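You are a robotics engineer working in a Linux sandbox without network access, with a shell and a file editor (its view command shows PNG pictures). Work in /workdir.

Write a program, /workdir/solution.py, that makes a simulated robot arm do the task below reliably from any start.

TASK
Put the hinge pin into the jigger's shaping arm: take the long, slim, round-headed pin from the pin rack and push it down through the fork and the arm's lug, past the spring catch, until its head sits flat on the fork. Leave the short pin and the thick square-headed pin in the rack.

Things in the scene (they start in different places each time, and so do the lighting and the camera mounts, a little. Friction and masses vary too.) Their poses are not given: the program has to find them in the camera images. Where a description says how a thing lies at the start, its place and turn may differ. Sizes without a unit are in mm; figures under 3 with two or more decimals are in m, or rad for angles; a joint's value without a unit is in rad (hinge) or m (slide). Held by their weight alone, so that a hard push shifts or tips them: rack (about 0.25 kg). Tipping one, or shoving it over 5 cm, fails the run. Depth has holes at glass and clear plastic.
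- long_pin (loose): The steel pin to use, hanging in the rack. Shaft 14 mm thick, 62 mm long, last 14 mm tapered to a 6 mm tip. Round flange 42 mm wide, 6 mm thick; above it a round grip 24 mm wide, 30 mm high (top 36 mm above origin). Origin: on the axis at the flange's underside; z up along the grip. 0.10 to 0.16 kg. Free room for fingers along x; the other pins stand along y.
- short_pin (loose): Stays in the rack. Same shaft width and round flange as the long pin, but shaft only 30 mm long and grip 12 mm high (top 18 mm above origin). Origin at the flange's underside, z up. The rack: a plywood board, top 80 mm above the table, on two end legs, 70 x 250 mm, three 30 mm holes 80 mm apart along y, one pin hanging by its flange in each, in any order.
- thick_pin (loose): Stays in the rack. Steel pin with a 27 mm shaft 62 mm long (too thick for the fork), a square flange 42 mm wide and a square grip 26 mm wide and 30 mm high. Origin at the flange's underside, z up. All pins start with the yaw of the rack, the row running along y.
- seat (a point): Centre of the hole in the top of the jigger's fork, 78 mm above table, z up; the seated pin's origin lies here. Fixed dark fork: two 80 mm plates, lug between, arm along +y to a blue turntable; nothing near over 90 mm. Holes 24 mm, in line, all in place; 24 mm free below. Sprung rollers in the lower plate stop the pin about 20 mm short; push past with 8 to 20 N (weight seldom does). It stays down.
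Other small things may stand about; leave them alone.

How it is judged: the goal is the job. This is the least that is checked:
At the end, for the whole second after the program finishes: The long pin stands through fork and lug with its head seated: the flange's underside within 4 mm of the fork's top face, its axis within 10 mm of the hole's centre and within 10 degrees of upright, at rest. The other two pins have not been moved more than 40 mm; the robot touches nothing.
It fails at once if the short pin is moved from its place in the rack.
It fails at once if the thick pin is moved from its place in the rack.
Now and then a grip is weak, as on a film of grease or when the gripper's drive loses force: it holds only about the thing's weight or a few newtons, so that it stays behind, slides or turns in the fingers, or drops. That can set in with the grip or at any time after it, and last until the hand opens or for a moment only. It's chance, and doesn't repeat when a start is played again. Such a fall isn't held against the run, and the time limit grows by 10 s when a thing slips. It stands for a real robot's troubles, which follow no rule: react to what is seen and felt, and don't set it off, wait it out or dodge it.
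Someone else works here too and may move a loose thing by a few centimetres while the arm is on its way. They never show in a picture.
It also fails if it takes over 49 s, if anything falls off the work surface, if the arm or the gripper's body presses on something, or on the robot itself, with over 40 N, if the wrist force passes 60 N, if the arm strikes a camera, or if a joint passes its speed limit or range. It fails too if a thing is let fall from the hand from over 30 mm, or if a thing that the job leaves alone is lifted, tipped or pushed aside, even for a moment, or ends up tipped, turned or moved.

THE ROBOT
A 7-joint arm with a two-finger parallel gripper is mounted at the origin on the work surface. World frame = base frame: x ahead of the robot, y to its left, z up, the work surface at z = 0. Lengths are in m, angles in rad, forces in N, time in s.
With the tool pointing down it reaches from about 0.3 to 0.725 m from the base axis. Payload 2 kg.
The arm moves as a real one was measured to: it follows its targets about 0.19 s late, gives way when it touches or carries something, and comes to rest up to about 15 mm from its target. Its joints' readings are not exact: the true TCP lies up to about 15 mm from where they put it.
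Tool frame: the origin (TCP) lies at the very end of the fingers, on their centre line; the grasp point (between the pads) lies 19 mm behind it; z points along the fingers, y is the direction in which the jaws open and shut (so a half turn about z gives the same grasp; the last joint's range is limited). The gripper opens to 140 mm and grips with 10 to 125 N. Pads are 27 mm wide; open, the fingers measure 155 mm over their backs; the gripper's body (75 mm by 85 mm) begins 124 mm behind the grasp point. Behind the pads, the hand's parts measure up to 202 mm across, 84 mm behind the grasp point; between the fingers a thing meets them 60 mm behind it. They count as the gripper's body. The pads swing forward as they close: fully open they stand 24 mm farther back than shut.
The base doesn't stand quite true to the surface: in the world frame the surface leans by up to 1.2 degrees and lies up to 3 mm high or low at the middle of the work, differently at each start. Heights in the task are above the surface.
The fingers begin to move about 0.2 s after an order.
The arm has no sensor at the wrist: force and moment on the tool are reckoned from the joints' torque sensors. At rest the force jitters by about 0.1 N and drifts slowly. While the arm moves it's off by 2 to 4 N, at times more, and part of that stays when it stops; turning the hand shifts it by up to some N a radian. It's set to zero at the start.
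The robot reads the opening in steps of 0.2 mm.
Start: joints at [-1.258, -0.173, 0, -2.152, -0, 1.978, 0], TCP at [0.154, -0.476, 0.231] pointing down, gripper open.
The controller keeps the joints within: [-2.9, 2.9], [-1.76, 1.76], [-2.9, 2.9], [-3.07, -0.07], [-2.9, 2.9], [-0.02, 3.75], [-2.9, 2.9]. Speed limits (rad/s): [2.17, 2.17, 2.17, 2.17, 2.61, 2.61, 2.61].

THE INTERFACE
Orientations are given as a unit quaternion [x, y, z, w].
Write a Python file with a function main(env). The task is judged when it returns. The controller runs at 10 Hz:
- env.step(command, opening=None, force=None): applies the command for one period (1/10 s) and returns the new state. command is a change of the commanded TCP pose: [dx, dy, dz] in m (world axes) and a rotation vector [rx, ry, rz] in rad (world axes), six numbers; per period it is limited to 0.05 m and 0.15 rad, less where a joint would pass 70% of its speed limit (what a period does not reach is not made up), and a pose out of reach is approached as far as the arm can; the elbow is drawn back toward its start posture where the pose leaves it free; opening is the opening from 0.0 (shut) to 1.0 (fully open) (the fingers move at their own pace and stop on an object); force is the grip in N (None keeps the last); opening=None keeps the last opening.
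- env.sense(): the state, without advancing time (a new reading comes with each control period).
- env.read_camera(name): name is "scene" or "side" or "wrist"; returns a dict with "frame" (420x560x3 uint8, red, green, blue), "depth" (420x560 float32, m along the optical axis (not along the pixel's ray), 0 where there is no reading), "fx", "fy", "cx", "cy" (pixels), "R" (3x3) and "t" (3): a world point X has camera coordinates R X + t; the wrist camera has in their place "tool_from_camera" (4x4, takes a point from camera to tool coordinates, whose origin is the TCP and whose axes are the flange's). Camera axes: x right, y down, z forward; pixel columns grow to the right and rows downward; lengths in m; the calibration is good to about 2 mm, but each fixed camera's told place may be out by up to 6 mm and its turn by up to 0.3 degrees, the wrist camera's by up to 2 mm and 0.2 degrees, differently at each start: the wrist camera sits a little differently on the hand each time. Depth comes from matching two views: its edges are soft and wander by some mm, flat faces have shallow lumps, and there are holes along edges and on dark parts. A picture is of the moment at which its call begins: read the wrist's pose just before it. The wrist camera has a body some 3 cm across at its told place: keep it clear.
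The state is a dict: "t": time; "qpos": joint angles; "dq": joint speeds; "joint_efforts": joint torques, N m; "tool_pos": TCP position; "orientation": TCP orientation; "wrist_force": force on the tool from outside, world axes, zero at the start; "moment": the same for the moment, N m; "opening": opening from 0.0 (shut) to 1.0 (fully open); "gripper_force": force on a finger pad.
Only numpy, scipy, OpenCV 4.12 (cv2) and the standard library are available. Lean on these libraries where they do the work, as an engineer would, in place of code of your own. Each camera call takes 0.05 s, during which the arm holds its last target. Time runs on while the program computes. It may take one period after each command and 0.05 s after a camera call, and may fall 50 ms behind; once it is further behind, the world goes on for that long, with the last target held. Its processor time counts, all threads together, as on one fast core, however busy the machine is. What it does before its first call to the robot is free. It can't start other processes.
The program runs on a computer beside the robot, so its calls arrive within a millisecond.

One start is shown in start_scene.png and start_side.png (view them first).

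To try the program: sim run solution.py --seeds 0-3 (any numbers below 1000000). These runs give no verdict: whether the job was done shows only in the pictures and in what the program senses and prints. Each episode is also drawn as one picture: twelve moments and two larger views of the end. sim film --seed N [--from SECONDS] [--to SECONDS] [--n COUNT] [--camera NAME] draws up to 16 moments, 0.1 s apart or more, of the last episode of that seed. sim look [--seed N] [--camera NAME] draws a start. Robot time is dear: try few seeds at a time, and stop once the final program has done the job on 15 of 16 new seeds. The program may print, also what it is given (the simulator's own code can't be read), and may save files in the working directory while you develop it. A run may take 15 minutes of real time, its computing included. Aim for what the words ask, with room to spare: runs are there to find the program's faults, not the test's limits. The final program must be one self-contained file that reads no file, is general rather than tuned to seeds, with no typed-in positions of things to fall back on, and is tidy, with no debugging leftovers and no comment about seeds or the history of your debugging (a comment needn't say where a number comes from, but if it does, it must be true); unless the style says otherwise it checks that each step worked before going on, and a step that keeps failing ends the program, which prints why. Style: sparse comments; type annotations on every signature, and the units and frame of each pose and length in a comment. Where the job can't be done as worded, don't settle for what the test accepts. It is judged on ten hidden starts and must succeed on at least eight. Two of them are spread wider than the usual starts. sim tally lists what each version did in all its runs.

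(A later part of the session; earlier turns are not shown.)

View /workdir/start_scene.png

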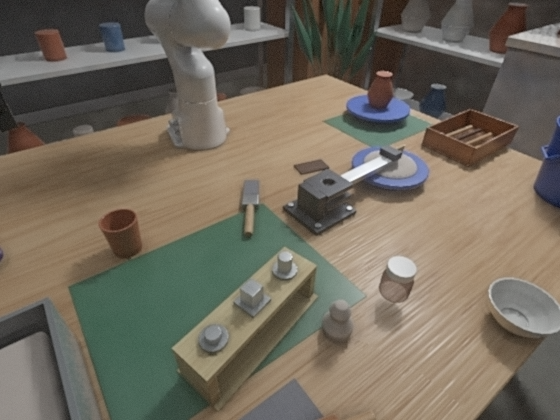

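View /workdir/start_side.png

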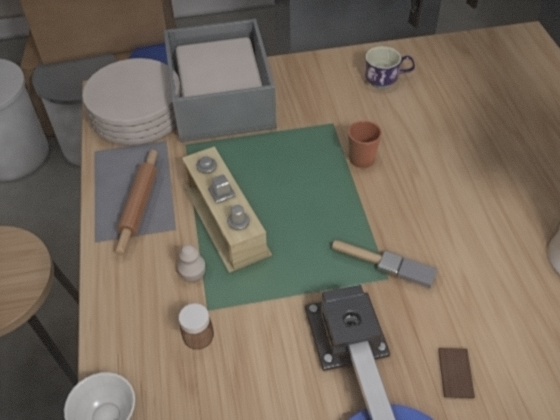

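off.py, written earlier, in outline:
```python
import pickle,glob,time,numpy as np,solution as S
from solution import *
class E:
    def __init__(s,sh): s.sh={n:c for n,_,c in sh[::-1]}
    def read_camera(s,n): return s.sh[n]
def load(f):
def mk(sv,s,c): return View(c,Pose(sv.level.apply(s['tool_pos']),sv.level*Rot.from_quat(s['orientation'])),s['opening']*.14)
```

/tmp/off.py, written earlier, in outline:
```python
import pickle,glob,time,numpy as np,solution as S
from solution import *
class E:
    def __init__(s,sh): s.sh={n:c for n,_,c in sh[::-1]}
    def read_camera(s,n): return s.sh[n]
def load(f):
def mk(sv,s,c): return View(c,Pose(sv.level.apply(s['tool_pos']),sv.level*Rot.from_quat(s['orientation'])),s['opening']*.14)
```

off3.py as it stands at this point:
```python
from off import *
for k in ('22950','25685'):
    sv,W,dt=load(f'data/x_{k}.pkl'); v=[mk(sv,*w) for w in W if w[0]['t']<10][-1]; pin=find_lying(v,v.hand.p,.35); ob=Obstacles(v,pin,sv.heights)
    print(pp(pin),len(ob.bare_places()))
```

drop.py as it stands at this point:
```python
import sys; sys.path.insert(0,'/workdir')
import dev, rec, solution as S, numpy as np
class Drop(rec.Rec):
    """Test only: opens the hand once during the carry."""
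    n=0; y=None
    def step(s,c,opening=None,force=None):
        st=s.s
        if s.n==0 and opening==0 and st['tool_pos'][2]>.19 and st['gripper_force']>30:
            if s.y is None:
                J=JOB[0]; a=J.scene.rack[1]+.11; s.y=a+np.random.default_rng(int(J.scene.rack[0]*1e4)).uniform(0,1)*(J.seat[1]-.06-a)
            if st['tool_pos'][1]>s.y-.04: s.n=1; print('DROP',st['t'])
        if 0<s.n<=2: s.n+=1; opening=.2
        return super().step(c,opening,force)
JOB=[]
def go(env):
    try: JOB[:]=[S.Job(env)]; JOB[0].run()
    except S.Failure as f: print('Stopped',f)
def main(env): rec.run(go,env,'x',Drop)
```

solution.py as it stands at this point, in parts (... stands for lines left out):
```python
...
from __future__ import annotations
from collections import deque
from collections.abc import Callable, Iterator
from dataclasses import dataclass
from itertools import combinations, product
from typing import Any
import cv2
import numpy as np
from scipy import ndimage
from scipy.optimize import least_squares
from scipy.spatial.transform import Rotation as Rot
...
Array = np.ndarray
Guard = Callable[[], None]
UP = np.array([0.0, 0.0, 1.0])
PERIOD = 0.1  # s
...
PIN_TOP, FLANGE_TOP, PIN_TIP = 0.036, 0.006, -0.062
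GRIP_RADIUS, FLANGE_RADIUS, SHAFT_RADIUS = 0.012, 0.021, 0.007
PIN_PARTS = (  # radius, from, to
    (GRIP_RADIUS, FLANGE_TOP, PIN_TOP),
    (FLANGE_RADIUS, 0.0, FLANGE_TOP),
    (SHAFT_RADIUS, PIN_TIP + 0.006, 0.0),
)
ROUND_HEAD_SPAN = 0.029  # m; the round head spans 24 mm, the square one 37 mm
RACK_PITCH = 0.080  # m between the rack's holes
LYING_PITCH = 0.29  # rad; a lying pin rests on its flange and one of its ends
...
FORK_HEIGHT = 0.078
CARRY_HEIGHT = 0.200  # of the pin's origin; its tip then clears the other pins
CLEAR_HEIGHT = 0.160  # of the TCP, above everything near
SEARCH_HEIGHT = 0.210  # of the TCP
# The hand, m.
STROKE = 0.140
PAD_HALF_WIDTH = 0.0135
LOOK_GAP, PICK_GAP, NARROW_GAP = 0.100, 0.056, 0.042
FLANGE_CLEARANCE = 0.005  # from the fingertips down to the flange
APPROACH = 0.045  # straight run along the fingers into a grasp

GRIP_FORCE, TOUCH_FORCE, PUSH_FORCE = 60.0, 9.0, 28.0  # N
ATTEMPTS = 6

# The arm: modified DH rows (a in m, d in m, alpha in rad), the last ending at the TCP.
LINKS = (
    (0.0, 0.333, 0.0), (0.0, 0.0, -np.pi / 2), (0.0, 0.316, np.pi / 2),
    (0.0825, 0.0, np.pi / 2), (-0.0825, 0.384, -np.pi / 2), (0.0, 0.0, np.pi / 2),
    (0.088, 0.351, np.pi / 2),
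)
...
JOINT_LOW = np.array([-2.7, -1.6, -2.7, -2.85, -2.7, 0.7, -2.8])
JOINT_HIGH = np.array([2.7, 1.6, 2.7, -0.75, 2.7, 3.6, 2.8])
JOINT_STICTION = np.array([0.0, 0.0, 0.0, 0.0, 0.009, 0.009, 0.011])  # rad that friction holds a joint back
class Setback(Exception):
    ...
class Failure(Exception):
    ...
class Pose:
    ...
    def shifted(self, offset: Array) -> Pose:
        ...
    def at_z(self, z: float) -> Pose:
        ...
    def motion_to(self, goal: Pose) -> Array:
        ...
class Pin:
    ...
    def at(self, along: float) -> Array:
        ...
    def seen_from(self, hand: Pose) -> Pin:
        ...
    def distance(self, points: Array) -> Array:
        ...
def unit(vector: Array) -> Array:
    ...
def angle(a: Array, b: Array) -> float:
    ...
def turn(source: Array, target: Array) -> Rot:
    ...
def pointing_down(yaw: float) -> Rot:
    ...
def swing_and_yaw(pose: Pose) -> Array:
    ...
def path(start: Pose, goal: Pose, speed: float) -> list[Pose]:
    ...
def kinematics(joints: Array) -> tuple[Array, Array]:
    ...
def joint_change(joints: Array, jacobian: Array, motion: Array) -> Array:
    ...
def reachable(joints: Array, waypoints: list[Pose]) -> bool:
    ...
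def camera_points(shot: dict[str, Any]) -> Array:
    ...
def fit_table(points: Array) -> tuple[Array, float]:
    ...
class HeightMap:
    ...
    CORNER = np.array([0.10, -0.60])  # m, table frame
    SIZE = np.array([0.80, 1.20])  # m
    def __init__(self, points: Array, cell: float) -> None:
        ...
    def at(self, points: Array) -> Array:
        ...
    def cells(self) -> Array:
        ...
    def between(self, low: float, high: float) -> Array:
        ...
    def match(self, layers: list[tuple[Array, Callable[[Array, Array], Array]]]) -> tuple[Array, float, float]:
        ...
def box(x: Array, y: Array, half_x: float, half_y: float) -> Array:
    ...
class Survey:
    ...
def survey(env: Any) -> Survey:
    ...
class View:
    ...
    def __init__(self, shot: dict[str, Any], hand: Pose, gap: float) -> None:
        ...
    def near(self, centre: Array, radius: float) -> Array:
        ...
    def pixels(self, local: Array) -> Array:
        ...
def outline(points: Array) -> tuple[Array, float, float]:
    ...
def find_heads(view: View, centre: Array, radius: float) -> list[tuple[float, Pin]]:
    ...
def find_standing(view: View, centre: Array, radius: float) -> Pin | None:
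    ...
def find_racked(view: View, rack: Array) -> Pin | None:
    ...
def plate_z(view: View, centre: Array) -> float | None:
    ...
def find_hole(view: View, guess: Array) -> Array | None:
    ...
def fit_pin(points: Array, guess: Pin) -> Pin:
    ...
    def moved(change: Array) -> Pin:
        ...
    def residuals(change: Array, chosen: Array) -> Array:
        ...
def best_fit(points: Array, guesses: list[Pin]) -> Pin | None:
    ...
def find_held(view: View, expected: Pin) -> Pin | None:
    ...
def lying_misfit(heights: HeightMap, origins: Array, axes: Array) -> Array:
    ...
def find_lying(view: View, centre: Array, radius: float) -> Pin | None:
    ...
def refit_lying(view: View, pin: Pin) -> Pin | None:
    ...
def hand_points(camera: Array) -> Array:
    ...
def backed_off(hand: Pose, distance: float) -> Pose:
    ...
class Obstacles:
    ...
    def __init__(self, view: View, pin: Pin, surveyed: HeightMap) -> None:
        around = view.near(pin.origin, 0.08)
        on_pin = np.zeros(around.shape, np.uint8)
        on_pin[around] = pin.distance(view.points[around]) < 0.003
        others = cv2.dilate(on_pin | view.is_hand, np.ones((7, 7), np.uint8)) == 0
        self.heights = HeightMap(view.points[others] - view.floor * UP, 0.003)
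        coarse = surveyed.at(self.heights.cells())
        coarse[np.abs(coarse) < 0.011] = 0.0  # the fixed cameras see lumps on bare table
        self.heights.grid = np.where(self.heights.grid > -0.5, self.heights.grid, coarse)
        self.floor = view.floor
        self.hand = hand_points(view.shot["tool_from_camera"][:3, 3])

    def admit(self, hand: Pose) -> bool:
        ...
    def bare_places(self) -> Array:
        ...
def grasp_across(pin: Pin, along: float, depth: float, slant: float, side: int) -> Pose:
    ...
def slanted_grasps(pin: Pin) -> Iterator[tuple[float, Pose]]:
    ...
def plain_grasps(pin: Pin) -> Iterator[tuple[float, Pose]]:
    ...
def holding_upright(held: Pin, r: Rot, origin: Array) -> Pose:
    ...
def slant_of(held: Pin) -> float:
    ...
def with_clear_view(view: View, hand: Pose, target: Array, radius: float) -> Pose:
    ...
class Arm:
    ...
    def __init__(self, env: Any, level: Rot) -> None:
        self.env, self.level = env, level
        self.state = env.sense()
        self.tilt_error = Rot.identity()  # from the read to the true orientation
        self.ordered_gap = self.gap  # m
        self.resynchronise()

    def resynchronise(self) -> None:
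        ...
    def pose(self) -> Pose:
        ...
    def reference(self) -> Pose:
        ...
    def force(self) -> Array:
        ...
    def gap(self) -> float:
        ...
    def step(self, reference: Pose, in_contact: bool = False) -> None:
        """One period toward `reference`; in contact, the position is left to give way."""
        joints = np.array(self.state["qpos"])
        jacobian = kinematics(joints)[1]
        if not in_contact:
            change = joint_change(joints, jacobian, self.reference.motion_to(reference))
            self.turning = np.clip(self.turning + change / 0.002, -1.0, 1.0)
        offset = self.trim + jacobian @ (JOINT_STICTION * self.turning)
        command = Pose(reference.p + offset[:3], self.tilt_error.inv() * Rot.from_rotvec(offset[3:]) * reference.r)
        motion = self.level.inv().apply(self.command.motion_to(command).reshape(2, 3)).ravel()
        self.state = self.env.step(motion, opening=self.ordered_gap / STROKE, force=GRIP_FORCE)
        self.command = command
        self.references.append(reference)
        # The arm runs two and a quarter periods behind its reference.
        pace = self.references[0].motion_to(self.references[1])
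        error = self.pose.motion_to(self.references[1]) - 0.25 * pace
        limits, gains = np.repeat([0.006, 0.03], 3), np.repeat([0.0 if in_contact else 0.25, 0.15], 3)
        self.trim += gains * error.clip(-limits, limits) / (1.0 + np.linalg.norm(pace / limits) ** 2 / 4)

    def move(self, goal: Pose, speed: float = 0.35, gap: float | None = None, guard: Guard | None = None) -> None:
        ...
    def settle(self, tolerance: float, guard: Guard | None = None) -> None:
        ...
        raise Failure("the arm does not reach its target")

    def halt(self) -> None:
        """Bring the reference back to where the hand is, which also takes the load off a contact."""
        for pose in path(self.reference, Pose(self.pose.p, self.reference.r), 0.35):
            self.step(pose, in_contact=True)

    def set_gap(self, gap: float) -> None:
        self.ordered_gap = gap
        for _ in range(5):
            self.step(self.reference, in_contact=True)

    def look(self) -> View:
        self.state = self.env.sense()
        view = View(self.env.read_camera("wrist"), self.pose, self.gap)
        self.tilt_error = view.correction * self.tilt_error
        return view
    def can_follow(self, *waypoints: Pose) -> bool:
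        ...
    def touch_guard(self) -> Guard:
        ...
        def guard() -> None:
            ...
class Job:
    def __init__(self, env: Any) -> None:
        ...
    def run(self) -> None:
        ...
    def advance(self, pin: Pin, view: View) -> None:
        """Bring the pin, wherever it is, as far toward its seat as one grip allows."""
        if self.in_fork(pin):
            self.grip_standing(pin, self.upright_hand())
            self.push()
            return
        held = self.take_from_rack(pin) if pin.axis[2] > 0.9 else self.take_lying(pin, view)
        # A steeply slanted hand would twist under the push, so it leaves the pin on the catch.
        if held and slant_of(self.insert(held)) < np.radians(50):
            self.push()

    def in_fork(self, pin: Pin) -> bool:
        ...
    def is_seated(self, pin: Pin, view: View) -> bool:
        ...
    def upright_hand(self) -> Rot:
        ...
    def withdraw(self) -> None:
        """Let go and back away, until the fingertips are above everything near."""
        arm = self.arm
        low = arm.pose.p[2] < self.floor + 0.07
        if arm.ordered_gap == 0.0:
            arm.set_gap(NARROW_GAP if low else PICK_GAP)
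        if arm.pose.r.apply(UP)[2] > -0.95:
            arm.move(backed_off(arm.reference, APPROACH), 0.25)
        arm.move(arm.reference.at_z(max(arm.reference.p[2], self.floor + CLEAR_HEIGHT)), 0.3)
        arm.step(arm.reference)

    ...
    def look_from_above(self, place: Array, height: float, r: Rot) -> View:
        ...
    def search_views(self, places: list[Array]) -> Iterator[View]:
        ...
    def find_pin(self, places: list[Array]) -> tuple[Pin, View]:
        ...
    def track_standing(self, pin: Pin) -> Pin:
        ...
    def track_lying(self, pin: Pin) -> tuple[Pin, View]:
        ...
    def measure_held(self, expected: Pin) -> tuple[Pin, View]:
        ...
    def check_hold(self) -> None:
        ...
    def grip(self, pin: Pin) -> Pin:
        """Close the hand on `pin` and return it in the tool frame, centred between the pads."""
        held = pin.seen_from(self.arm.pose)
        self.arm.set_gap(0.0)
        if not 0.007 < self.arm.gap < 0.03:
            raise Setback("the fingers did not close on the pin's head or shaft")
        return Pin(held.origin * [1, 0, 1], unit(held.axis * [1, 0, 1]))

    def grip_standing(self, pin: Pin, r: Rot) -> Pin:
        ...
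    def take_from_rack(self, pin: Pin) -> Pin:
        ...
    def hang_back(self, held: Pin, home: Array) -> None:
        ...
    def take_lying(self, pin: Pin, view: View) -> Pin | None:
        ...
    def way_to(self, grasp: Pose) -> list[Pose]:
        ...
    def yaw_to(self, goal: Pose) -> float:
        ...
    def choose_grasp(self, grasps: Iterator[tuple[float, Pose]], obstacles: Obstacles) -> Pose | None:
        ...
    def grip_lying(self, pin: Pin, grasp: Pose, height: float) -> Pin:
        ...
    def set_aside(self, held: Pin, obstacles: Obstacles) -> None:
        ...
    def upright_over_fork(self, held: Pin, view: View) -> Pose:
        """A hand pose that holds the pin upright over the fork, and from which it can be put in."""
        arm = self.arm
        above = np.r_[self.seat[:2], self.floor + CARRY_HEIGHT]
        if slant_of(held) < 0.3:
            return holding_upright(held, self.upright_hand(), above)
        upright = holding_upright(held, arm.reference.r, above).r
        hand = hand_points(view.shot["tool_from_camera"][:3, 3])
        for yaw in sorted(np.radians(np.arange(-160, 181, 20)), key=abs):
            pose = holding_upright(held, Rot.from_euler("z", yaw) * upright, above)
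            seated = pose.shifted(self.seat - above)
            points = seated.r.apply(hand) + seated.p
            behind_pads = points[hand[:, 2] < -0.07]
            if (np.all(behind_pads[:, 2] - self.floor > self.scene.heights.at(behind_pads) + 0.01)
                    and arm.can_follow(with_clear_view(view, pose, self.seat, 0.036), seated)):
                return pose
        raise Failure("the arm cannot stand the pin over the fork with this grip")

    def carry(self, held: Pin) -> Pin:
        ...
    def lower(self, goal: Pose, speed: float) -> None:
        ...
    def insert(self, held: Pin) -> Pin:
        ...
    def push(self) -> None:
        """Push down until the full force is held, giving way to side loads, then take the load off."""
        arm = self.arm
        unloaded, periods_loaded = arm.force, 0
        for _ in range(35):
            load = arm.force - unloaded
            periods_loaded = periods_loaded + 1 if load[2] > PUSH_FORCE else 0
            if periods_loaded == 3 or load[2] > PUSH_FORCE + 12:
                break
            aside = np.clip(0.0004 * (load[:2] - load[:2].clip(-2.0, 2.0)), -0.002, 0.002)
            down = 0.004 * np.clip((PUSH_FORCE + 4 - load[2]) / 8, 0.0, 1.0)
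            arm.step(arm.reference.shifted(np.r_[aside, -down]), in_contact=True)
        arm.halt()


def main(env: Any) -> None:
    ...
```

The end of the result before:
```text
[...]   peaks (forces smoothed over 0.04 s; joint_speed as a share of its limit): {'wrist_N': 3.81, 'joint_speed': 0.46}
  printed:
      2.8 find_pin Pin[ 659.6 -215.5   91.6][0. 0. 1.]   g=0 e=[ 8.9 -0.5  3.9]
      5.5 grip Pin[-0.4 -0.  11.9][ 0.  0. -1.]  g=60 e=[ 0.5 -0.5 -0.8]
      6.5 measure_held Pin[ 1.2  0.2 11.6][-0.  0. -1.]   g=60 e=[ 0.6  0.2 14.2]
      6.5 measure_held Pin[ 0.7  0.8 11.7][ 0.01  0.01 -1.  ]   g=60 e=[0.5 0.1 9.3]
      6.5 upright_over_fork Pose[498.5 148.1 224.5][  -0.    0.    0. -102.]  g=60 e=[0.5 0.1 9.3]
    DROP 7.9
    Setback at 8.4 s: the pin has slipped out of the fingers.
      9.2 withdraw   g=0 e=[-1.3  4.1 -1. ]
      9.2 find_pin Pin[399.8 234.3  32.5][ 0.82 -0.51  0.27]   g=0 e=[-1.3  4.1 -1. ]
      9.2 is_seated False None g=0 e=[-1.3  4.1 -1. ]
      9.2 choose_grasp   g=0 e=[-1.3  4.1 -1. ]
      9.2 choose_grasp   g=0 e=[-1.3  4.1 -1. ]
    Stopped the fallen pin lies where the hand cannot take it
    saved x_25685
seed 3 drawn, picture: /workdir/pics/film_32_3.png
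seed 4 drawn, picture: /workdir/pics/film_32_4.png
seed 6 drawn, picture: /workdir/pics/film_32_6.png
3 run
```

```bash
cd /workdir; python3 -c "
import pickle,numpy as np
from scipy.spatial.transform import Rotation as R
for k,t,d in (('22771',21.2,2.8),('22950',28.3,4.2)):
    log,shots=pickle.load(open(f'data/x_{k}.pkl','rb'))
    for s,c,o in log:
        if t<s['t']<t+d: print(round(s['t'],1),np.round(s['tool_pos']*1e3,1),np.round(np.degrees(np.arccos(-R.from_quat(s['orientation']).apply([0,0,1])[2])),1),np.round(c[:3]*1e3,1),np.round(np.degrees(c[3:]),1),np.round(s['wrist_force'],1),np.round(s['moment'],1),round(s['opening']*140),round(s['gripper_force']))
    print()
"
cat > off3.py <<'E'
from off import *
sv,W,dt=load(f'data/x_25685.pkl'); v=mk(sv,*W[-1]); pin=find_lying(v,v.hand.p,.35); ob=Obstacles(v,pin,sv.heights)
g=ob.heights.grid; im=cv2.applyColorMap((np.clip(g*12,0,1)*255).astype('u1'),cv2.COLORMAP_TURBO); im[g<-.5]=0
cv2.imwrite('pics/h.png',np.hstack([cv2.resize(im[50:190,200:340],None,fx=3,fy=3,interpolation=0),v.shot['frame'][...,::-1]]))
for c,gr in list(plain_grasps(pin))[::2]:
    P=gr.r.apply(ob.hand)+gr.p; cl=P[:,2]-ob.floor-ob.heights.at(P).clip(0); print(round(cl.min()*1e3),mm(ob.hand[cl.argmin()]),mm(P[cl.argmin()]))
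E
python3 off3.py
```

View /workdir/pics/h.png

```text
21.3 [561.6  57.  105. ] 31.1 [ 0.1  0.  -4. ] [0.1 0.  0. ] [-2.2 -1.7  2.5] [ 0.6  0.6 -0.3] 20 65
21.4 [562.   56.6 100.6] 31.1 [ 0.1  0.  -4. ] [ 0.  0. -0.] [-2.4  0.3 14.9] [-1.   0.9 -0.4] 20 66
21.5 [562.2  56.5 100.7] 31.2 [ 0.1  0.2 -4. ] [ 0.  0. -0.] [-2.  -1.8  6.1] [-0.   1.1 -0.4] 20 65
21.6 [562.3  56.4 100.7] 31.3 [ 0.1  0.  -4. ] [ 0.1  0.  -0. ] [-2.7 -1.5  8.6] [-0.3  1.3 -0.5] 20 65
21.7 [562.2  56.4 100.7] 31.4 [ 0.1  0.  -4. ] [ 0.1  0.  -0. ] [-3.5 -1.  10.6] [-0.5  1.4 -0.6] 20 65
21.8 [562.3  56.4 100.6] 31.5 [ 0.1  0.  -4. ] [ 0.1  0.  -0. ] [-3.8 -0.6 13.3] [-0.8  1.5 -0.7] 20 66
21.9 [562.3  56.4 100.6] 31.7 [ 0.1  0.  -4. ] [ 0.1  0.1 -0. ] [-4.3  0.1 15.6] [-1.   1.6 -0.8] 20 66
22.0 [562.4  56.3 100.5] 31.7 [ 0.   0.1 -4. ] [ 0.1  0.1 -0. ] [-5.2  0.4 17.6] [-1.3  1.8 -0.9] 20 66
22.1 [562.5  56.2 100.5] 31.8 [-0.3  0.3 -4. ] [ 0.1  0.1 -0. ] [-5.6  1.  19.3] [-1.5  1.9 -0.9] 20 66
22.2 [562.5  56.3 100.4] 31.9 [-0.5  0.5 -4. ] [ 0.1  0.1 -0. ] [-6.3  0.7 21.5] [-1.8  2.  -1.1] 20 66
22.3 [562.6  56.2 100.4] 32.0 [-0.8  0.4 -3.3] [ 0.1  0.1 -0. ] [-6.6  1.4 23.7] [-2.1  2.1 -1.1] 20 67
22.4 [562.6  56.3 100.4] 32.0 [-0.9  0.7 -2.2] [ 0.2  0.1 -0. ] [-7.2  1.3 25.6] [-2.4  2.1 -1.2] 20 67
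22.5 [562.5  56.3 100.3] 32.1 [-1.1  0.6 -1.2] [ 0.2  0.1 -0. ] [-7.6  1.4 26.8] [-2.6  2.1 -1.2] 20 67
22.6 [562.5  56.3 100.3] 32.1 [-1.3  0.7 -0.6] [ 0.2  0.1 -0. ] [-7.6  1.3 27.6] [-2.8  2.1 -1.2] 20 67
22.7 [562.5  56.3 100.3] 32.1 [ 0.3 -0.4  4.3] [ 0.2  0.1 -0. ] [-7.7  1.  27.7] [-2.8  2.1 -1.3] 20 67
22.8 [562.6  56.2 100.4] 32.2 [ 0.8 -1.  10.6] [ 0.2  0.1 -0. ] [-7.6  1.6 25.6] [-2.3  2.2 -1.2] 20 67
22.9 [562.7  56.1 100.5] 32.2 [ 1.  -1.3 13.8] [ 0.2  0.1 -0. ] [-6.5  1.8 20.4] [-1.5  2.1 -1. ] 20 67
23.0 [562.6  55.9 100.7] 31.8 [ 1.  -1.3 13.8] [ 0.2  0.1 -0. ] [-3.4  0.5 13.4] [-0.6  1.6 -0.6] 20 66
23.1 [562.3  55.5 100.8] 31.2 [ 0.8 -1.  10.6] [ 0.1  0.1 -0. ] [-1.   0.4  5.9] [ 0.4  1.2 -0.3] 20 65
23.2 [562.1  55.1 100.9] 30.5 [ 0.3 -0.4  4.3] [0. 0. 0.] [-0.8  0.9  0.5] [ 1.1  0.9 -0.2] 20 65
23.3 [562.1  54.7 100.9] 30.0 [ 0. -0.  0.] [-0.  0.  0.] [ 0.4  0.8 -1.3] [ 1.4  0.8 -0.1] 20 65
23.4 [562.2  54.4 100.9] 29.8 [ 0. -0.  0.] [-0.1 -0.   0. ] [ 0.3  0.1 -1.1] [ 1.3  0.7 -0.1] 20 65
23.5 [563.   54.2 101. ] 29.8 [ 0. -0.  0.] [-0.1 -0.   0.1] [ 1.9  0.3 -2.5] [1.2 0.2 0.1] 42 0
23.6 [564.   53.9 101.3] 29.7 [-0. -0.  0.] [-0.2 -0.   0.1] [ 0.7 -0.5 -2.9] [1.2 0.2 0.1] 56 0
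23.7 [564.2  53.7 101.3] 29.7 [-0. -0.  0.] [-0.2  0.   0.1] [ 1.1 -0.3 -3. ] [1.2 0.2 0.1] 56 0
23.8 [564.2  53.6 101.3] 29.7 [-7.1 -1.2  1.2] [-0.3  1.1 -0.4] [ 0.6 -0.1 -2.8] [1.2 0.2 0.1] 56 0
23.9 [564.1  53.7 101.3] 29.7 [-1.7  4.7  6.9] [-0.2  0.3  0.6] [ 0.3 -0.4 -2.1] [1.1 0.2 0. ] 56 0
24.0 [564.2  55.4 101.8] 29.6 [-1.9  5.8  9.1] [-0.2 -0.   0.1] [ 0.4 -0.5 -2.6] [1.2 0.2 0. ] 56 0

28.3 [597.3  65.8 107.5] 1.9 [ 0.9 -0.2 -0.3] [0.1 0.  0.2] [ 2.3 -0.8 -0.8] [-0.1 -0.4  0. ] 56 0
28.4 [597.3  66.2 107. ] 1.8 [ 0.9 -0.4 -0.3] [0.  0.  0.2] [ 2.2 -1.5  0.7] [-0.2 -0.3  0. ] 56 0
28.6 [597.5  65.8 106.2] 1.7 [ 0.9 -0.5 -0.1] [0.1 0.1 0.1] [ 1.7 -1.9  0.7] [-0.2 -0.3  0.1] 56 0
28.7 [598.1  65.6 105.9] 1.6 [ 0. -0.  0.] [0.  0.  0.1] [ 1.5 -1.   1. ] [-0.1 -0.2  0. ] 56 0
28.8 [599.4  65.7 106. ] 1.5 [ 0. -0.  0.] [0.  0.  0.1] [2.6 3.1 3.3] [ 1.3 -0.7 -0.1] 34 2
28.9 [602.   67.  107.5] 1.5 [ 0. -0.  0.] [-0.   0.   0.1] [-0.8 -1.   0.9] [-0.1  0.4  0. ] 21 62
29.0 [602.   66.9 107.4] 1.5 [ 0. -0.  0.] [-0.   0.1  0.1] [-0.8 -0.3  2.7] [0.1 0.4 0. ] 21 62
29.1 [602.   66.9 107.4] 1.5 [-0.1 -0.  -4. ] [-0.   0.1  0.1] [-0.3  0.5  2.8] [ 0.2  0.4 -0. ] 21 62
29.2 [602.   66.9 107.3] 1.6 [-0.1 -0.  -4. ] [-0.   0.1  0. ] [-0.2  0.6  3.9] [ 0.2  0.3 -0. ] 21 62
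29.3 [601.9  66.9 106.9] 1.6 [-0.1 -0.  -4. ] [-0.   0.1  0. ] [0.4 0.7 4.3] [ 0.2  0.  -0. ] 21 62
29.4 [601.9  66.9 106.3] 1.6 [-0.1 -0.  -4. ] [-0.   0.1  0. ] [0.8 0.4 5.1] [ 0.2 -0.1 -0. ] 21 62
29.5 [602.2  66.8 104.7] 1.6 [-0.1 -0.  -4. ] [-0.   0.1  0. ] [0.2 1.4 5.3] [ 0.3  0.  -0.1] 21 62
29.6 [602.3  66.8 101.8] 1.6 [-0.1 -0.  -4. ] [-0.   0.1  0. ] [ 0.1 -0.2  2.7] [ 0.1 -0.1  0. ] 21 62
29.7 [602.3  67.   96.4] 1.5 [-0.1 -0.  -4. ] [-0.  0.  0.] [ 0.7 -0.4  0.8] [ 0.  -0.2  0. ] 21 62
29.8 [602.5  67.6  89.4] 1.4 [-0. -0. -4.] [-0.  0.  0.] [-7.6  5.  37.3] [ 1.2  3.4 -0.3] 21 66
29.9 [602.9  67.9  89.8] 1.4 [-2.   1.3  0. ] [-0. -0. -0.] [-0.2  1.3 10.7] [ 0.2  0.5 -0.1] 21 63
30.0 [602.9  68.   89.7] 1.5 [-0.1 -0.  -4. ] [-0. -0.  0.] [-0.3 -0.3  9.4] [-0.2  0.5 -0.1] 21 63
30.1 [602.9  68.   89.7] 1.5 [-0.1 -0.  -4. ] [-0. -0.  0.] [-0.4  0.1 11.2] [-0.1  0.6 -0.1] 21 63
30.2 [603.   68.   89.7] 1.5 [-0.1 -0.  -4. ] [-0. -0.  0.] [-1.   0.5 12.5] [-0.1  0.7 -0.1] 21 63
30.3 [603.   68.1  89.5] 1.6 [-0.1 -0.  -4. ] [ 0. -0. -0.] [-1.   0.8 14.8] [-0.1  0.9 -0.1] 21 63
30.4 [603.1  68.1  89.5] 1.6 [-0.1 -0.  -4. ] [ 0. -0. -0.] [-1.8  1.2 16.8] [-0.1  1.2 -0.2] 21 63
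30.5 [603.2  68.2  89.3] 1.7 [-0.1 -0.  -4. ] [ 0.  0. -0.] [-2.6  1.6 19.3] [-0.1  1.5 -0.2] 21 64
30.6 [603.3  68.2  89.2] 1.7 [-0.1 -0.  -4. ] [ 0.  0. -0.] [-3.7  1.9 22. ] [-0.1  1.8 -0.2] 21 64
30.7 [603.3  68.2  89.2] 1.7 [-0.5  0.1 -4. ] [ 0.  0. -0.] [-4.5  2.3 24.6] [-0.1  2.1 -0.3] 21 64
30.8 [603.3  68.3  89.1] 1.7 [-0.9  0.2 -4. ] [ 0.  0. -0.] [-5.2  2.3 27.5] [-0.2  2.4 -0.3] 21 64
30.9 [603.2  68.3  89. ] 1.8 [-1.1  0.2 -3.6] [ 0.  0. -0.] [-6.   2.1 30.2] [-0.3  2.7 -0.3] 21 64
31.0 [603.2  68.3  88.9] 1.8 [-1.5  0.1 -2.3] [ 0.  0. -0.] [-6.5  1.8 31.5] [-0.4  2.8 -0.2] 21 65
31.1 [603.2  68.4  88.9] 1.8 [-1.7  0.  -1.6] [ 0.  0. -0.] [-6.5  1.7 32.6] [-0.4  2.8 -0.2] 21 65
31.2 [603.1  68.4  88.9] 1.9 [-1.7 -0.  -1.1] [ 0.  0. -0.] [-6.   1.3 33. ] [-0.5  2.7 -0.2] 21 65
31.3 [603.   68.4  88.9] 1.9 [0.7 0.1 3.3] [ 0.   0.1 -0. ] [-5.   1.2 32.4] [-0.6  2.4 -0.2] 21 65
31.4 [603.   68.4  89. ] 1.9 [1.8 0.3 8.4] [ 0.   0.1 -0. ] [-4.4  1.  30. ] [-0.6  2.2 -0.1] 21 64
31.5 [603.1  68.4  89.1] 1.9 [ 2.4  0.4 11.5] [ 0.   0.1 -0. ] [-3.6  0.9 25.7] [-0.5  1.9 -0.1] 21 64
31.6 [603.3  68.4  89.4] 1.9 [ 2.6  0.5 12.6] [ 0.   0.1 -0. ] [-3.9  0.2 20.8] [-0.6  1.9 -0.1] 21 63
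31.7 [603.4  68.3  89.7] 1.8 [ 2.4  0.4 11.5] [ 0.   0.1 -0. ] [-2.5  0.  12.6] [-0.5  1.4 -0.1] 21 63
31.8 [603.4  68.2  90. ] 1.7 [1.8 0.3 8.4] [-0.   0.1  0. ] [-0.7  0.1  5.2] [-0.3  0.6 -0. ] 21 62
31.9 [603.5  68.2  90.1] 1.6 [0.7 0.1 3.3] [-0.  0.  0.] [-0.3 -0.2  1.5] [-0.3  0.4 -0. ] 21 62
32.0 [603.6  68.1  90.1] 1.4 [ 0.  0. -0.] [-0.  0.  0.] [-0.6 -0.6  1.9] [-0.3  0.5 -0. ] 21 62
32.1 [603.7  68.1  90.1] 1.4 [ 0.  0. -0.] [-0.  0.  0.] [-1.5 -0.9  2.4] [-0.4  0.7 -0. ] 21 62
32.2 [604.4  68.7  89.1] 1.3 [ 0.  0. -0.] [-0. -0.  0.] [-0.2 -1.3 -0.8] [-0.2 -0.1  0.1] 43 0
32.3 [605.5  69.7  88. ] 1.3 [ 0. -0. -0.] [-0. -0.  0.] [ 0.4 -0.  -1.8] [-0.  -0.2 -0. ] 56 0
32.4 [606.2  70.2  87.3] 1.3 [ 0. -0.  0.] [-0. -0.  0.] [ 0.8  1.6 -2.7] [ 0.2 -0.3 -0.1] 56 0
32.5 [606.6  70.4  87.1] 1.3 [-6.2 -1.   2. ] [-0.2  1.   0.1] [ 0.5  1.4 -2.6] [ 0.2 -0.3 -0.1] 56 0

-18 [ 8.7 -9.   0. ] [409.8 217.3  32.1]
-9 [ 8.7 -9.  -5.6] [409.3 217.6  41.6]
-21 [ 8.7 -9.   0. ] [410.1 217.1  29.1]
-17 [ 8.7 -9.   0. ] [409.2 217.7  33. ]
-24 [ 8.7 -9.   0. ] [411.2 216.4  26.4]
-20 [ 8.7 -9.   0. ] [410.3 217.   30.2]
-18 [-8.7 14.8  0. ] [400.3 251.2  18.7]
-10 [-8.7  9.   0. ] [396.4 246.9  22.6]
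-15 [-8.7 14.8  0. ] [400.1 251.4  21.7]
-8 [-2.9 14.8  0. ] [394.5 254.9  24. ]
-11 [-2.9 14.8  0. ] [395.  254.5  21.1]
-6 [2.9 9.  0. ] [387.  252.7  21.6]
-17 [-14.5   9.    0. ] [394.  248.4  15.6]
-13 [-14.5  14.8   0. ] [396.2 253.8  19.4]
-12 [-14.5  14.8   0. ] [396.7 253.5  20.6]
-8 [-14.5  14.8   0. ] [395.8 254.1  24.4]
-7 [-14.5  14.8   0. ] [394.8 254.7  25.1]
-4 [14.5 32.   0. ] [383.  282.3  12.1]
-15 [-14.5   9.    0. ] [385.9 253.5  12.9]
-6 [-14.5   9.   -5.6] [385.3 253.8  22.4]
-10 [-14.5   9.    0. ] [385.5 253.7  17.9]
-1 [ 14.5 -14.8   0. ] [348.3 248.9  14. ]
-9 [ 14.5 -20.5   0. ] [348.  242.3   5.6]
-6 [ 14.5 -20.5   0. ] [347.1 242.9   9.5]
```

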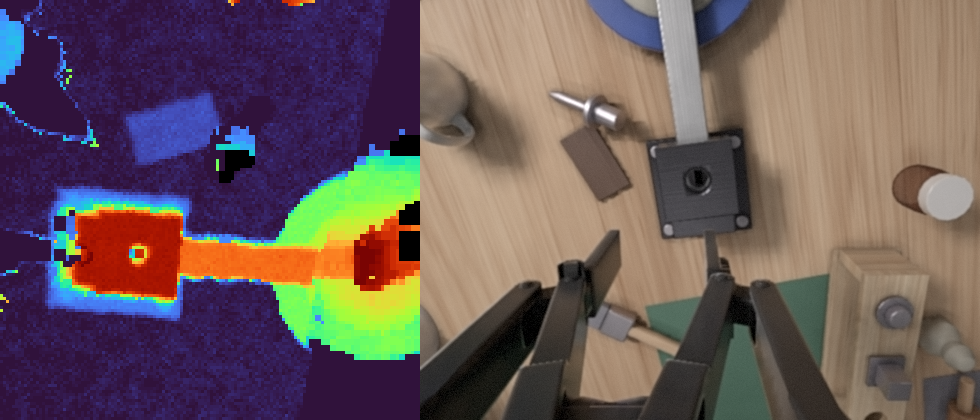

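```bash
cd /workdir; python3 -c "
import pickle,numpy as np,glob
for f in sorted(glob.glob('data/r_*')+glob.glob('data/a_*')+glob.glob('data/x_*')):
    log,shots=pickle.load(open(f,'rb'))
    F=np.array([s['wrist_force'][2] for s,_,_ in log]); z=np.array([s['tool_pos'][2] for s,_,_ in log])
    if F.max()<20: continue
    k=np.where(F>24)[0][-1]; z0=z[k-1]; j=k
    while z[j]-z0<.026: j-=1
    print(f,' '.join(f'{(z[i]-z0)*1e3:.0f}:{F[i]:.0f}' for i in range(j,k) if z[i-2]-z0>.0015))
"
```

```text
data/a_21550.pkl 29:0 24:-1 20:-1 18:1 18:3 18:4 17:4 16:5 14:3 11:5 8:4 5:2 0:21 1:8
data/a_23370.pkl 29:-2 24:-3 19:-2 16:-0 14:-2 12:2 11:2 10:2 8:2 5:3 2:3 0:9 0:9
data/a_26320.pkl 28:-1 24:-1 23:-0 22:0 20:1 18:4 18:5 17:5 16:6 13:0 9:6 6:4 2:3 1:8 1:10
data/r_20886.pkl 27:2 26:2 22:1 18:7 17:7 17:7 15:8 13:1 9:7 6:6 2:5 0:13 0:14
data/r_21389.pkl 26:-2 25:-1 24:-1 24:-1 22:-0 18:1 15:-1 12:4 11:3 9:4 5:5 1:6 0:11
data/r_21517.pkl 28:-1 25:-0 24:-1 22:-1 20:-0 16:0 13:1 11:4 10:4 8:3 4:4 0:11 0:10
data/r_25762.pkl 27:-3 26:-3 24:-1 21:-1 18:3 18:3 17:3 15:5 12:7 8:6 5:4 0:15 0:13
data/r_27297.pkl 27:2 26:1 24:1 21:1 18:6 18:6 17:8 16:9 12:10 9:9 5:7 1:35 1:11
data/r_27454.pkl 27:1 25:-1 24:-2 23:-1 21:-1 18:3 16:3 13:-0 10:5 9:6 7:5 4:5 0:12 0:14
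data/x_22771.pkl 26:-4 24:-3 21:-2 17:-3 13:-3 12:0 11:2 9:2 5:2 0:15 0:6
data/x_22950.pkl 31:-1 24:-1 20:-0 19:0 19:0 19:-1 19:-2 18:-1 18:1 17:1 17:1 17:3 18:1 18:3 18:3 18:4 18:4 17:5 16:5 13:3 7:1 0:37 1:11
data/x_25354.pkl 26:0 25:1 24:2 22:1 19:3 17:3 14:-0 12:6 10:5 7:3 2:4 1:9 1:11
```

```bash
cd /workdir; python3 - <<'E'
s=open('solution.py').read()
def rep(a,b):
    global s
    assert s.count(a)==1,(s.count(a),a); s=s.replace(a,b)
rep('''        others = cv2.dilate(on_pin | view.is_hand, np.ones((7, 7), np.uint8)) == 0
        self.heights = HeightMap(view.points[others] - view.floor * UP, 0.003)
''','''        on_pin, on_hand = (cv2.dilate(np.uint8(mask), np.ones((7, 7), np.uint8)) > 0 for mask in (on_pin, view.is_hand))
        on_edge = cv2.morphologyEx(view.shot["depth"], cv2.MORPH_GRADIENT, np.ones((3, 3), np.uint8)) > 0.015
        self.heights = HeightMap(view.points[~(on_pin | on_hand | on_edge)] - view.floor * UP, 0.003)
''')
rep('''        coarse = surveyed.at(self.heights.cells())
        coarse[np.abs(coarse) < 0.011] = 0.0  # the fixed cameras see lumps on bare table
''','''        cells = self.heights.cells()
        coarse = surveyed.at(cells)
        # The fixed cameras see lumps on bare table, and what the pin hides is taken to be bare.
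        by_pin = np.linalg.norm(cells - pin.at(-0.01)[:2], axis=-1) < 0.06
        coarse[by_pin | (np.abs(coarse) < 0.011)] = 0.0
''')
rep("GRIP_FORCE, TOUCH_FORCE, PUSH_FORCE = 60.0, 9.0, 28.0  # N","GRIP_FORCE, RELEASE_FORCE, TOUCH_FORCE, PUSH_FORCE = 60.0, 10.0, 9.0, 28.0  # N")
rep("ATTEMPTS = 6","UPRIGHT_SLANT = 0.3  # rad between fingers and shaft, up to which a grip counts as upright\nATTEMPTS = 6")
rep("        self.ordered_gap = self.gap  # m\n","        self.ordered_gap, self.ordered_force = self.gap, GRIP_FORCE  # m, N\n")
rep("force=GRIP_FORCE)","force=self.ordered_force)")
rep('"""One period toward `reference`; in contact, the position is left to give way."""','"""One period toward `reference`; in contact, the arm is left to give way."""')
rep('''        # The arm runs two and a quarter periods behind its reference.
        pace = self.references[0].motion_to(self.references[1])
        error = self.pose.motion_to(self.references[1]) - 0.25 * pace
        limits, gains = np.repeat([0.006, 0.03], 3), np.repeat([0.0 if in_contact else 0.25, 0.15], 3)
        self.trim += gains * error.clip(-limits, limits) / (1.0 + np.linalg.norm(pace / limits) ** 2 / 4)
''','''        if not in_contact:
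            # The arm runs two and a quarter periods behind; the trim learns less while it moves fast.
            pace = self.references[0].motion_to(self.references[1])
            error = self.pose.motion_to(self.references[1]) - 0.25 * pace
            limits, gains = np.repeat([0.006, 0.03], 3), np.repeat([0.25, 0.15], 3)
            self.trim += gains * error.clip(-limits, limits) / (1.0 + np.sum((pace / limits) ** 2) / 4)
''')
rep('''    def set_gap(self, gap: float) -> None:
        self.ordered_gap = gap
        for _ in range(5):
            self.step(self.reference, in_contact=True)
''','''    def work_fingers(self, gap: float, force: float, periods: int) -> None:
        self.ordered_gap, self.ordered_force = gap, force
        for _ in range(periods):
            self.step(self.reference, in_contact=True)

    def close(self) -> None:
        self.work_fingers(0.0, GRIP_FORCE, 5)

    def release(self, gap: float) -> None:
        """Ease the grip before opening to `gap` (m), so that nothing springs loose."""
        self.work_fingers(0.0, RELEASE_FORCE, 2)
        self.work_fingers(gap, RELEASE_FORCE, 5)
''')
rep("arm.set_gap(NARROW_GAP if low else PICK_GAP)","arm.release(NARROW_GAP if low else PICK_GAP)")
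rep("self.arm.set_gap(0.0)","self.arm.close()")
rep('''        # A steeply slanted hand would twist under the push, so it leaves the pin on the catch.
        if held and slant_of(self.insert(held)) < np.radians(50):''','''        # A slanted hand would twist under the push, so it leaves the pin standing on the catch.
        if held and slant_of(self.insert(held)) < UPRIGHT_SLANT:''')
rep("if slant_of(held) < 0.3:","if slant_of(held) < UPRIGHT_SLANT:")
rep("for _ in range(35):","for _ in range(55):")
rep("down = 0.004 * np.clip((PUSH_FORCE + 4 - load[2]) / 8, 0.0, 1.0)","down = 0.0025 * np.clip((PUSH_FORCE + 4 - load[2]) / 6, 0.0, 1.0)")
open('solution.py','w').write(s)
E
python3 off3.py | head -12; sim run drop.py --seeds 20-24 | grep -v -e measure_held -e upright_over
```

```text
12 [  8.7 -32.    0. ] [397.7 197.8  32.1]
16 [ 14.5 -32.    0. ] [391.8 201.4  36.4]
7 [ 14.5 -32.    0. ] [393.2 200.6  27.6]
11 [ 14.5 -32.    0. ] [392.3 201.1  31.4]
3 [ 14.5 -32.    0. ] [395.  199.4  23. ]
7 [ 14.5 -32.    0. ] [394.1 200.   26.9]
-2 [-14.5 -32.    0. ] [380.5 208.5  18.3]
2 [-14.5 -32.    0. ] [379.6 209.1  22.1]
-1 [14.5 20.5  0. ] [384.2 268.1  15.5]
3 [14.5 26.3  0. ] [386.3 273.5  19.4]
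-4 [14.5 32.   0. ] [392.1 276.7  11. ]
-1 [14.5 20.5  0. ] [385.1 267.5  14.8]
seed 20: ran (35.29 s, 0.84 s of it while the program computed)
  peaks (forces smoothed over 0.04 s; joint_speed as a share of its limit): {'wrist_N': 33.98, 'joint_speed': 0.52}
  printed:
      2.2 find_pin Pin[ 474.6 -277.6   71.8][0. 0. 1.]   g=0 e=[ 8.7 -4.2  1.9]
      5.0 grip Pin[ 0.1 -0.  11.3][-0.  0. -1.]  g=60 e=[ 0.4  0.2 -0.9]
    DROP 6.95
    Setback at 7.5 s: the pin has slipped out of the fingers.
      8.4 withdraw   g=0 e=[2.8 2.5 0.2]
      8.4 find_pin Pin[354.9  15.3  11.6][ 0.96 -0.01  0.27]   g=0 e=[2.8 2.5 0.2]
      8.4 is_seated False None g=0 e=[2.8 2.5 0.2]
     10.2 choose_grasp Pose[372.1  16.6   9.4][-0. 44.  0.  0.]  g=0 e=[-1.8  3.4 -3.5]
     15.5 grip Pin[-13.9   0.   11. ][ 0.5   0.   -0.87]  g=61 e=[ 0.3 -0.7 -3.6]
     16.6 grip_lying Pin[-13.9   0.   11. ][ 0.5   0.   -0.87]  g=61 e=[ 2.2  0.6 16.7]
     19.3 carry Pin[-13.3   0.6  12.8][ 0.5   0.01 -0.86] [ 6.271e+02 -2.000e-01  7.290e+01] g=61 e=[ 5.4 -0.1  1.6]
     21.9 lower   g=61 e=[-2.5 -0.8 -0.5]
     23.5 withdraw   g=0 e=[-5.1  2.2  0. ]
     25.0 find_pin Pin[630.7   8.7  87.5][0. 0. 1.]   g=0 e=[ 7.1 -1.1 -2. ]
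     25.0 is_seated False [ 3.7  8.9 16.7] g=0 e=[ 7.1 -1.1 -2. ]
     28.4 grip Pin[ 2.5 -0.  11.3][-0.  0. -1.]  g=56 e=[-0.1  0.7  0. ]
     32.4 push   g=58 e=[-0.5  0.4 -1.3]
     33.9 withdraw   g=0 e=[-4.   3.2  8.5]
     33.9 find_pin Pin[6.309e+02 6.000e-01 7.200e+01][0. 0. 1.]   g=0 e=[-4.   3.2  8.5]
     33.9 is_seated True [3.8 0.8 1.3] g=0 e=[-4.   3.2  8.5]
    The long pin is seated in the fork.
    saved x_28374
seed 21: ran (33.42 s, 0.77 s of it while the program computed)
  peaks (forces smoothed over 0.04 s; joint_speed as a share of its limit): {'wrist_N': 34.81, 'joint_speed': 0.64}
  printed:
      2.3 find_pin Pin[ 507.4 -231.    91.5][0. 0. 1.]   g=0 e=[ 6.  -2.4  2.6]
      5.0 grip Pin[-0.3 -0.  11.4][ 0.  0. -1.]  g=60 e=[ 0.1  0.7 -0.8]
    DROP 7.05
    Setback at 7.5 s: the pin has slipped out of the fingers.
      8.6 withdraw   g=0 e=[-3.9  0.2 -1.6]
      8.6 find_pin Pin[330.1 159.7  31.6][ 0.77 -0.57  0.28]   g=0 e=[-3.9  0.2 -1.6]
      8.6 is_seated False None g=0 e=[-3.9  0.2 -1.6]
     10.0 choose_grasp Pose[346.  150.8  31.5][ 21.  28.   0. -36.]  g=0 e=[ 4.   4.9 -3.2]
     14.4 grip Pin[-15.1  -0.   12.3][ 0.63  0.   -0.77]  g=61 e=[-0.8  0.3 -1.3]
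     15.5 grip_lying Pin[-15.1  -0.   12.3][ 0.63  0.   -0.77]  g=61 e=[-0.4 -3.4 19.5]
     18.2 carry Pin[-16.7  -0.1  13.3][ 0.63  0.02 -0.77] [494.7  49.   91.9] g=61 e=[ 7.1 -1.6  2.2]
     20.8 lower   g=61 e=[-1.7 -0.2 -0.9]
     22.4 withdraw   g=0 e=[-5.2 -2.4  1. ]
     24.1 find_pin Pin[484.7  40.9  98.8][0. 0. 1.]   g=0 e=[2.5 1.5 1.3]
     24.1 is_seated False [-10.   -8.1   9. ] g=0 e=[2.5 1.5 1.3]
     27.3 grip Pin[ 1.  -0.  10.5][ 0.01  0.   -1.  ]  g=59 e=[-1.9 -0.8 -0.1]
     30.6 push   g=58 e=[-0.2 -0.4 -1. ]
     32.1 withdraw   g=0 e=[-4.5  0.1  8.9]
     32.1 find_pin Pin[494.9  42.   90.6][0. 0. 1.]   g=0 e=[-4.5  0.1  8.9]
     32.1 is_seated True [ 0.3 -7.   0.9] g=0 e=[-4.5  0.1  8.9]
    The long pin is seated in the fork.
    saved x_28431
seed 22: ran (16.07 s, 0.68 s of it while the program computed)
  peaks (forces smoothed over 0.04 s; joint_speed as a share of its limit): {'wrist_N': 4.84, 'joint_speed': 0.37}
  printed:
      2.5 find_pin Pin[ 524.7 -137.1   84. ][0. 0. 1.]   g=0 e=[ 6.1 -1.3  3. ]
      5.3 grip Pin[ 1.5 -0.  11. ][-0.  0. -1.]  g=60 e=[ 0.1  0.5 -0.4]
    DROP 7.1583
    Setback at 7.7 s: the pin has slipped out of the fingers.
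      8.7 withdraw   g=0 e=[ 1.1  3.  -0.8]
      8.7 find_pin Pin[489.4 229.8  25.3][ 0.9   0.33 -0.28]   g=0 e=[ 1.1  3.  -0.8]
      8.7 is_seated False None g=0 e=[ 1.1  3.  -0.8]
      8.7 choose_grasp   g=0 e=[ 1.1  3.  -0.8]
      8.7 choose_grasp Pose[469.3 222.4  23.2][ 1. -3.  0. 20.]  g=0 e=[ 1.1  3.  -0.8]
     13.8 grip Pin[23.4  0.  -0.8][0.94 0.   0.34]  g=61 e=[-1.7 -0.1 -1.3]
     14.8 grip_lying Pin[23.4  0.  -0.8][0.94 0.   0.34]  g=65 e=[-5.8 -0.1 19.4]
    Stopped there is no room to lay the fallen pin down
    saved x_20584
seed 23: ran (16.23 s, 0.53 s of it while the program computed)
  peaks (forces smoothed over 0.04 s; joint_speed as a share of its limit): {'wrist_N': 3.04, 'joint_speed': 0.41}
  printed:
      2.4 find_pin Pin[ 556.3 -337.    82.4][0. 0. 1.]   g=0 e=[ 6.3 -4.   2.9]
      5.7 grip Pin[0.6 0.  9.6][-0. -0. -1.]  g=60 e=[-1.2  0.3  1. ]
    DROP 7.9167
    Setback at 8.4 s: the pin has slipped out of the fingers.
      9.4 withdraw   g=0 e=[ 4.1  0.4 -2.1]
      9.4 find_pin Pin[392.2 117.7  24.5][-0.33 -0.9  -0.29]   g=0 e=[ 4.1  0.4 -2.1]
      9.4 is_seated False None g=0 e=[ 4.1  0.4 -2.1]
      9.4 choose_grasp   g=0 e=[ 4.1  0.4 -2.1]
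      9.4 choose_grasp Pose[399.6 137.9  22.5][  -3.    1.    0. -110.]  g=0 e=[ 4.1  0.4 -2.1]
     13.9 grip Pin[22.2 -0.  -1.6][ 0.94 -0.    0.34]  g=62 e=[-0.3 -0.8  0.7]
     14.9 grip_lying Pin[22.2 -0.  -1.6][ 0.94 -0.    0.34]  g=62 e=[-2.9  2.1 19.4]
    Stopped there is no room to lay the fallen pin down
    saved x_18056
seed 24: ran (40.9 s, 0.6 s of it while the program computed)
  peaks (forces smoothed over 0.04 s; joint_speed as a share of its limit): {'wrist_N': 35.27, 'joint_speed': 0.5}
  printed:
      2.3 find_pin Pin[ 455.3 -270.4   74.1][0. 0. 1.]   g=0 e=[ 8.7 -1.1 -1.3]
      5.1 grip Pin[-0.4 -0.  11.4][-0.01  0.   -1.  ]  g=60 e=[-1.8  0.9 -1.1]
    DROP 7.2333
    Setback at 7.7 s: the pin has slipped out of the fingers.
      8.7 withdraw   g=0 e=[ 2.8  2.6 -1.3]
      8.7 find_pin Pin[ 291.7 -125.1   13.8][ 0.69 -0.66  0.28]   g=0 e=[ 2.8  2.6 -1.3]
      8.7 is_seated False None g=0 e=[ 2.8  2.6 -1.3]
     10.8 choose_grasp Pose[ 300.5 -141.2   10.9][ 24.  24.   0. -45.]  g=0 e=[-2.9 -3.7 -3.1]
     15.0 grip Pin[-16.6   0.   10.9][ 0.64  0.   -0.77]  g=61 e=[-1.2 -0.4 -1.9]
     16.1 grip_lying Pin[-16.6   0.   10.9][ 0.64  0.   -0.77]  g=61 e=[-1.5 -1.2 20.9]
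     19.1 carry Pin[-18.2   1.9  11.6][ 0.63  0.04 -0.77] [593.7  88.3  75.2] g=61 e=[8.5 3.5 1.6]
     21.2 lower   g=61 e=[ 0.7 -0.8 -1.6]
     22.8 withdraw   g=0 e=[-3.2 -3.3  4. ]
     22.8 find_pin Pin[598.9  75.2  82.2][0. 0. 1.]   g=0 e=[-3.2 -3.3  4. ]
     22.8 is_seated False [  5.2 -13.1   8.3] g=0 e=[-3.2 -3.3  4. ]
     27.8 grip Pin[ 1.2 -0.  12.5][-0.  0. -1.]  g=56 e=[-1.7 -6.6 -2.6]
     31.1 push   g=54 e=[-0.  -0.1 -1.3]
     32.6 withdraw   g=0 e=[-3.8  0.3  8.4]
     32.6 find_pin Pin[601.2  67.7  76.7][0. 0. 1.]   g=0 e=[-3.8  0.3  8.4]
     32.6 is_seated False [  7.5 -20.6   3.2] g=0 e=[-3.8  0.3  8.4]
     35.0 grip Pin[ 0.1 -0.  10.1][-0.  0. -1.]  g=59 e=[-0.9 -6.1 -0. ]
     38.0 push   g=58 e=[-0.2 -0.2 -1.1]
     39.5 withdraw   g=0 e=[-2.7 -1.9  8.5]
     39.5 find_pin Pin[598.2  73.5  74.3][0. 0. 1.]   g=0 e=[-2.7 -1.9  8.5]
     39.5 is_seated True [  4.5 -14.9   0.9] g=0 e=[-2.7 -1.9  8.5]
    The long pin is seated in the fork.
    saved x_24557
seed 20 drawn, picture: /workdir/pics/film_37_20.png
seed 21 drawn, picture: /workdir/pics/film_37_21.png
seed 22 drawn, picture: /workdir/pics/film_37_22.png
seed 23 drawn, picture: /workdir/pics/film_37_23.png
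seed 24 drawn, picture: /workdir/pics/film_37_24.png
5 run
```

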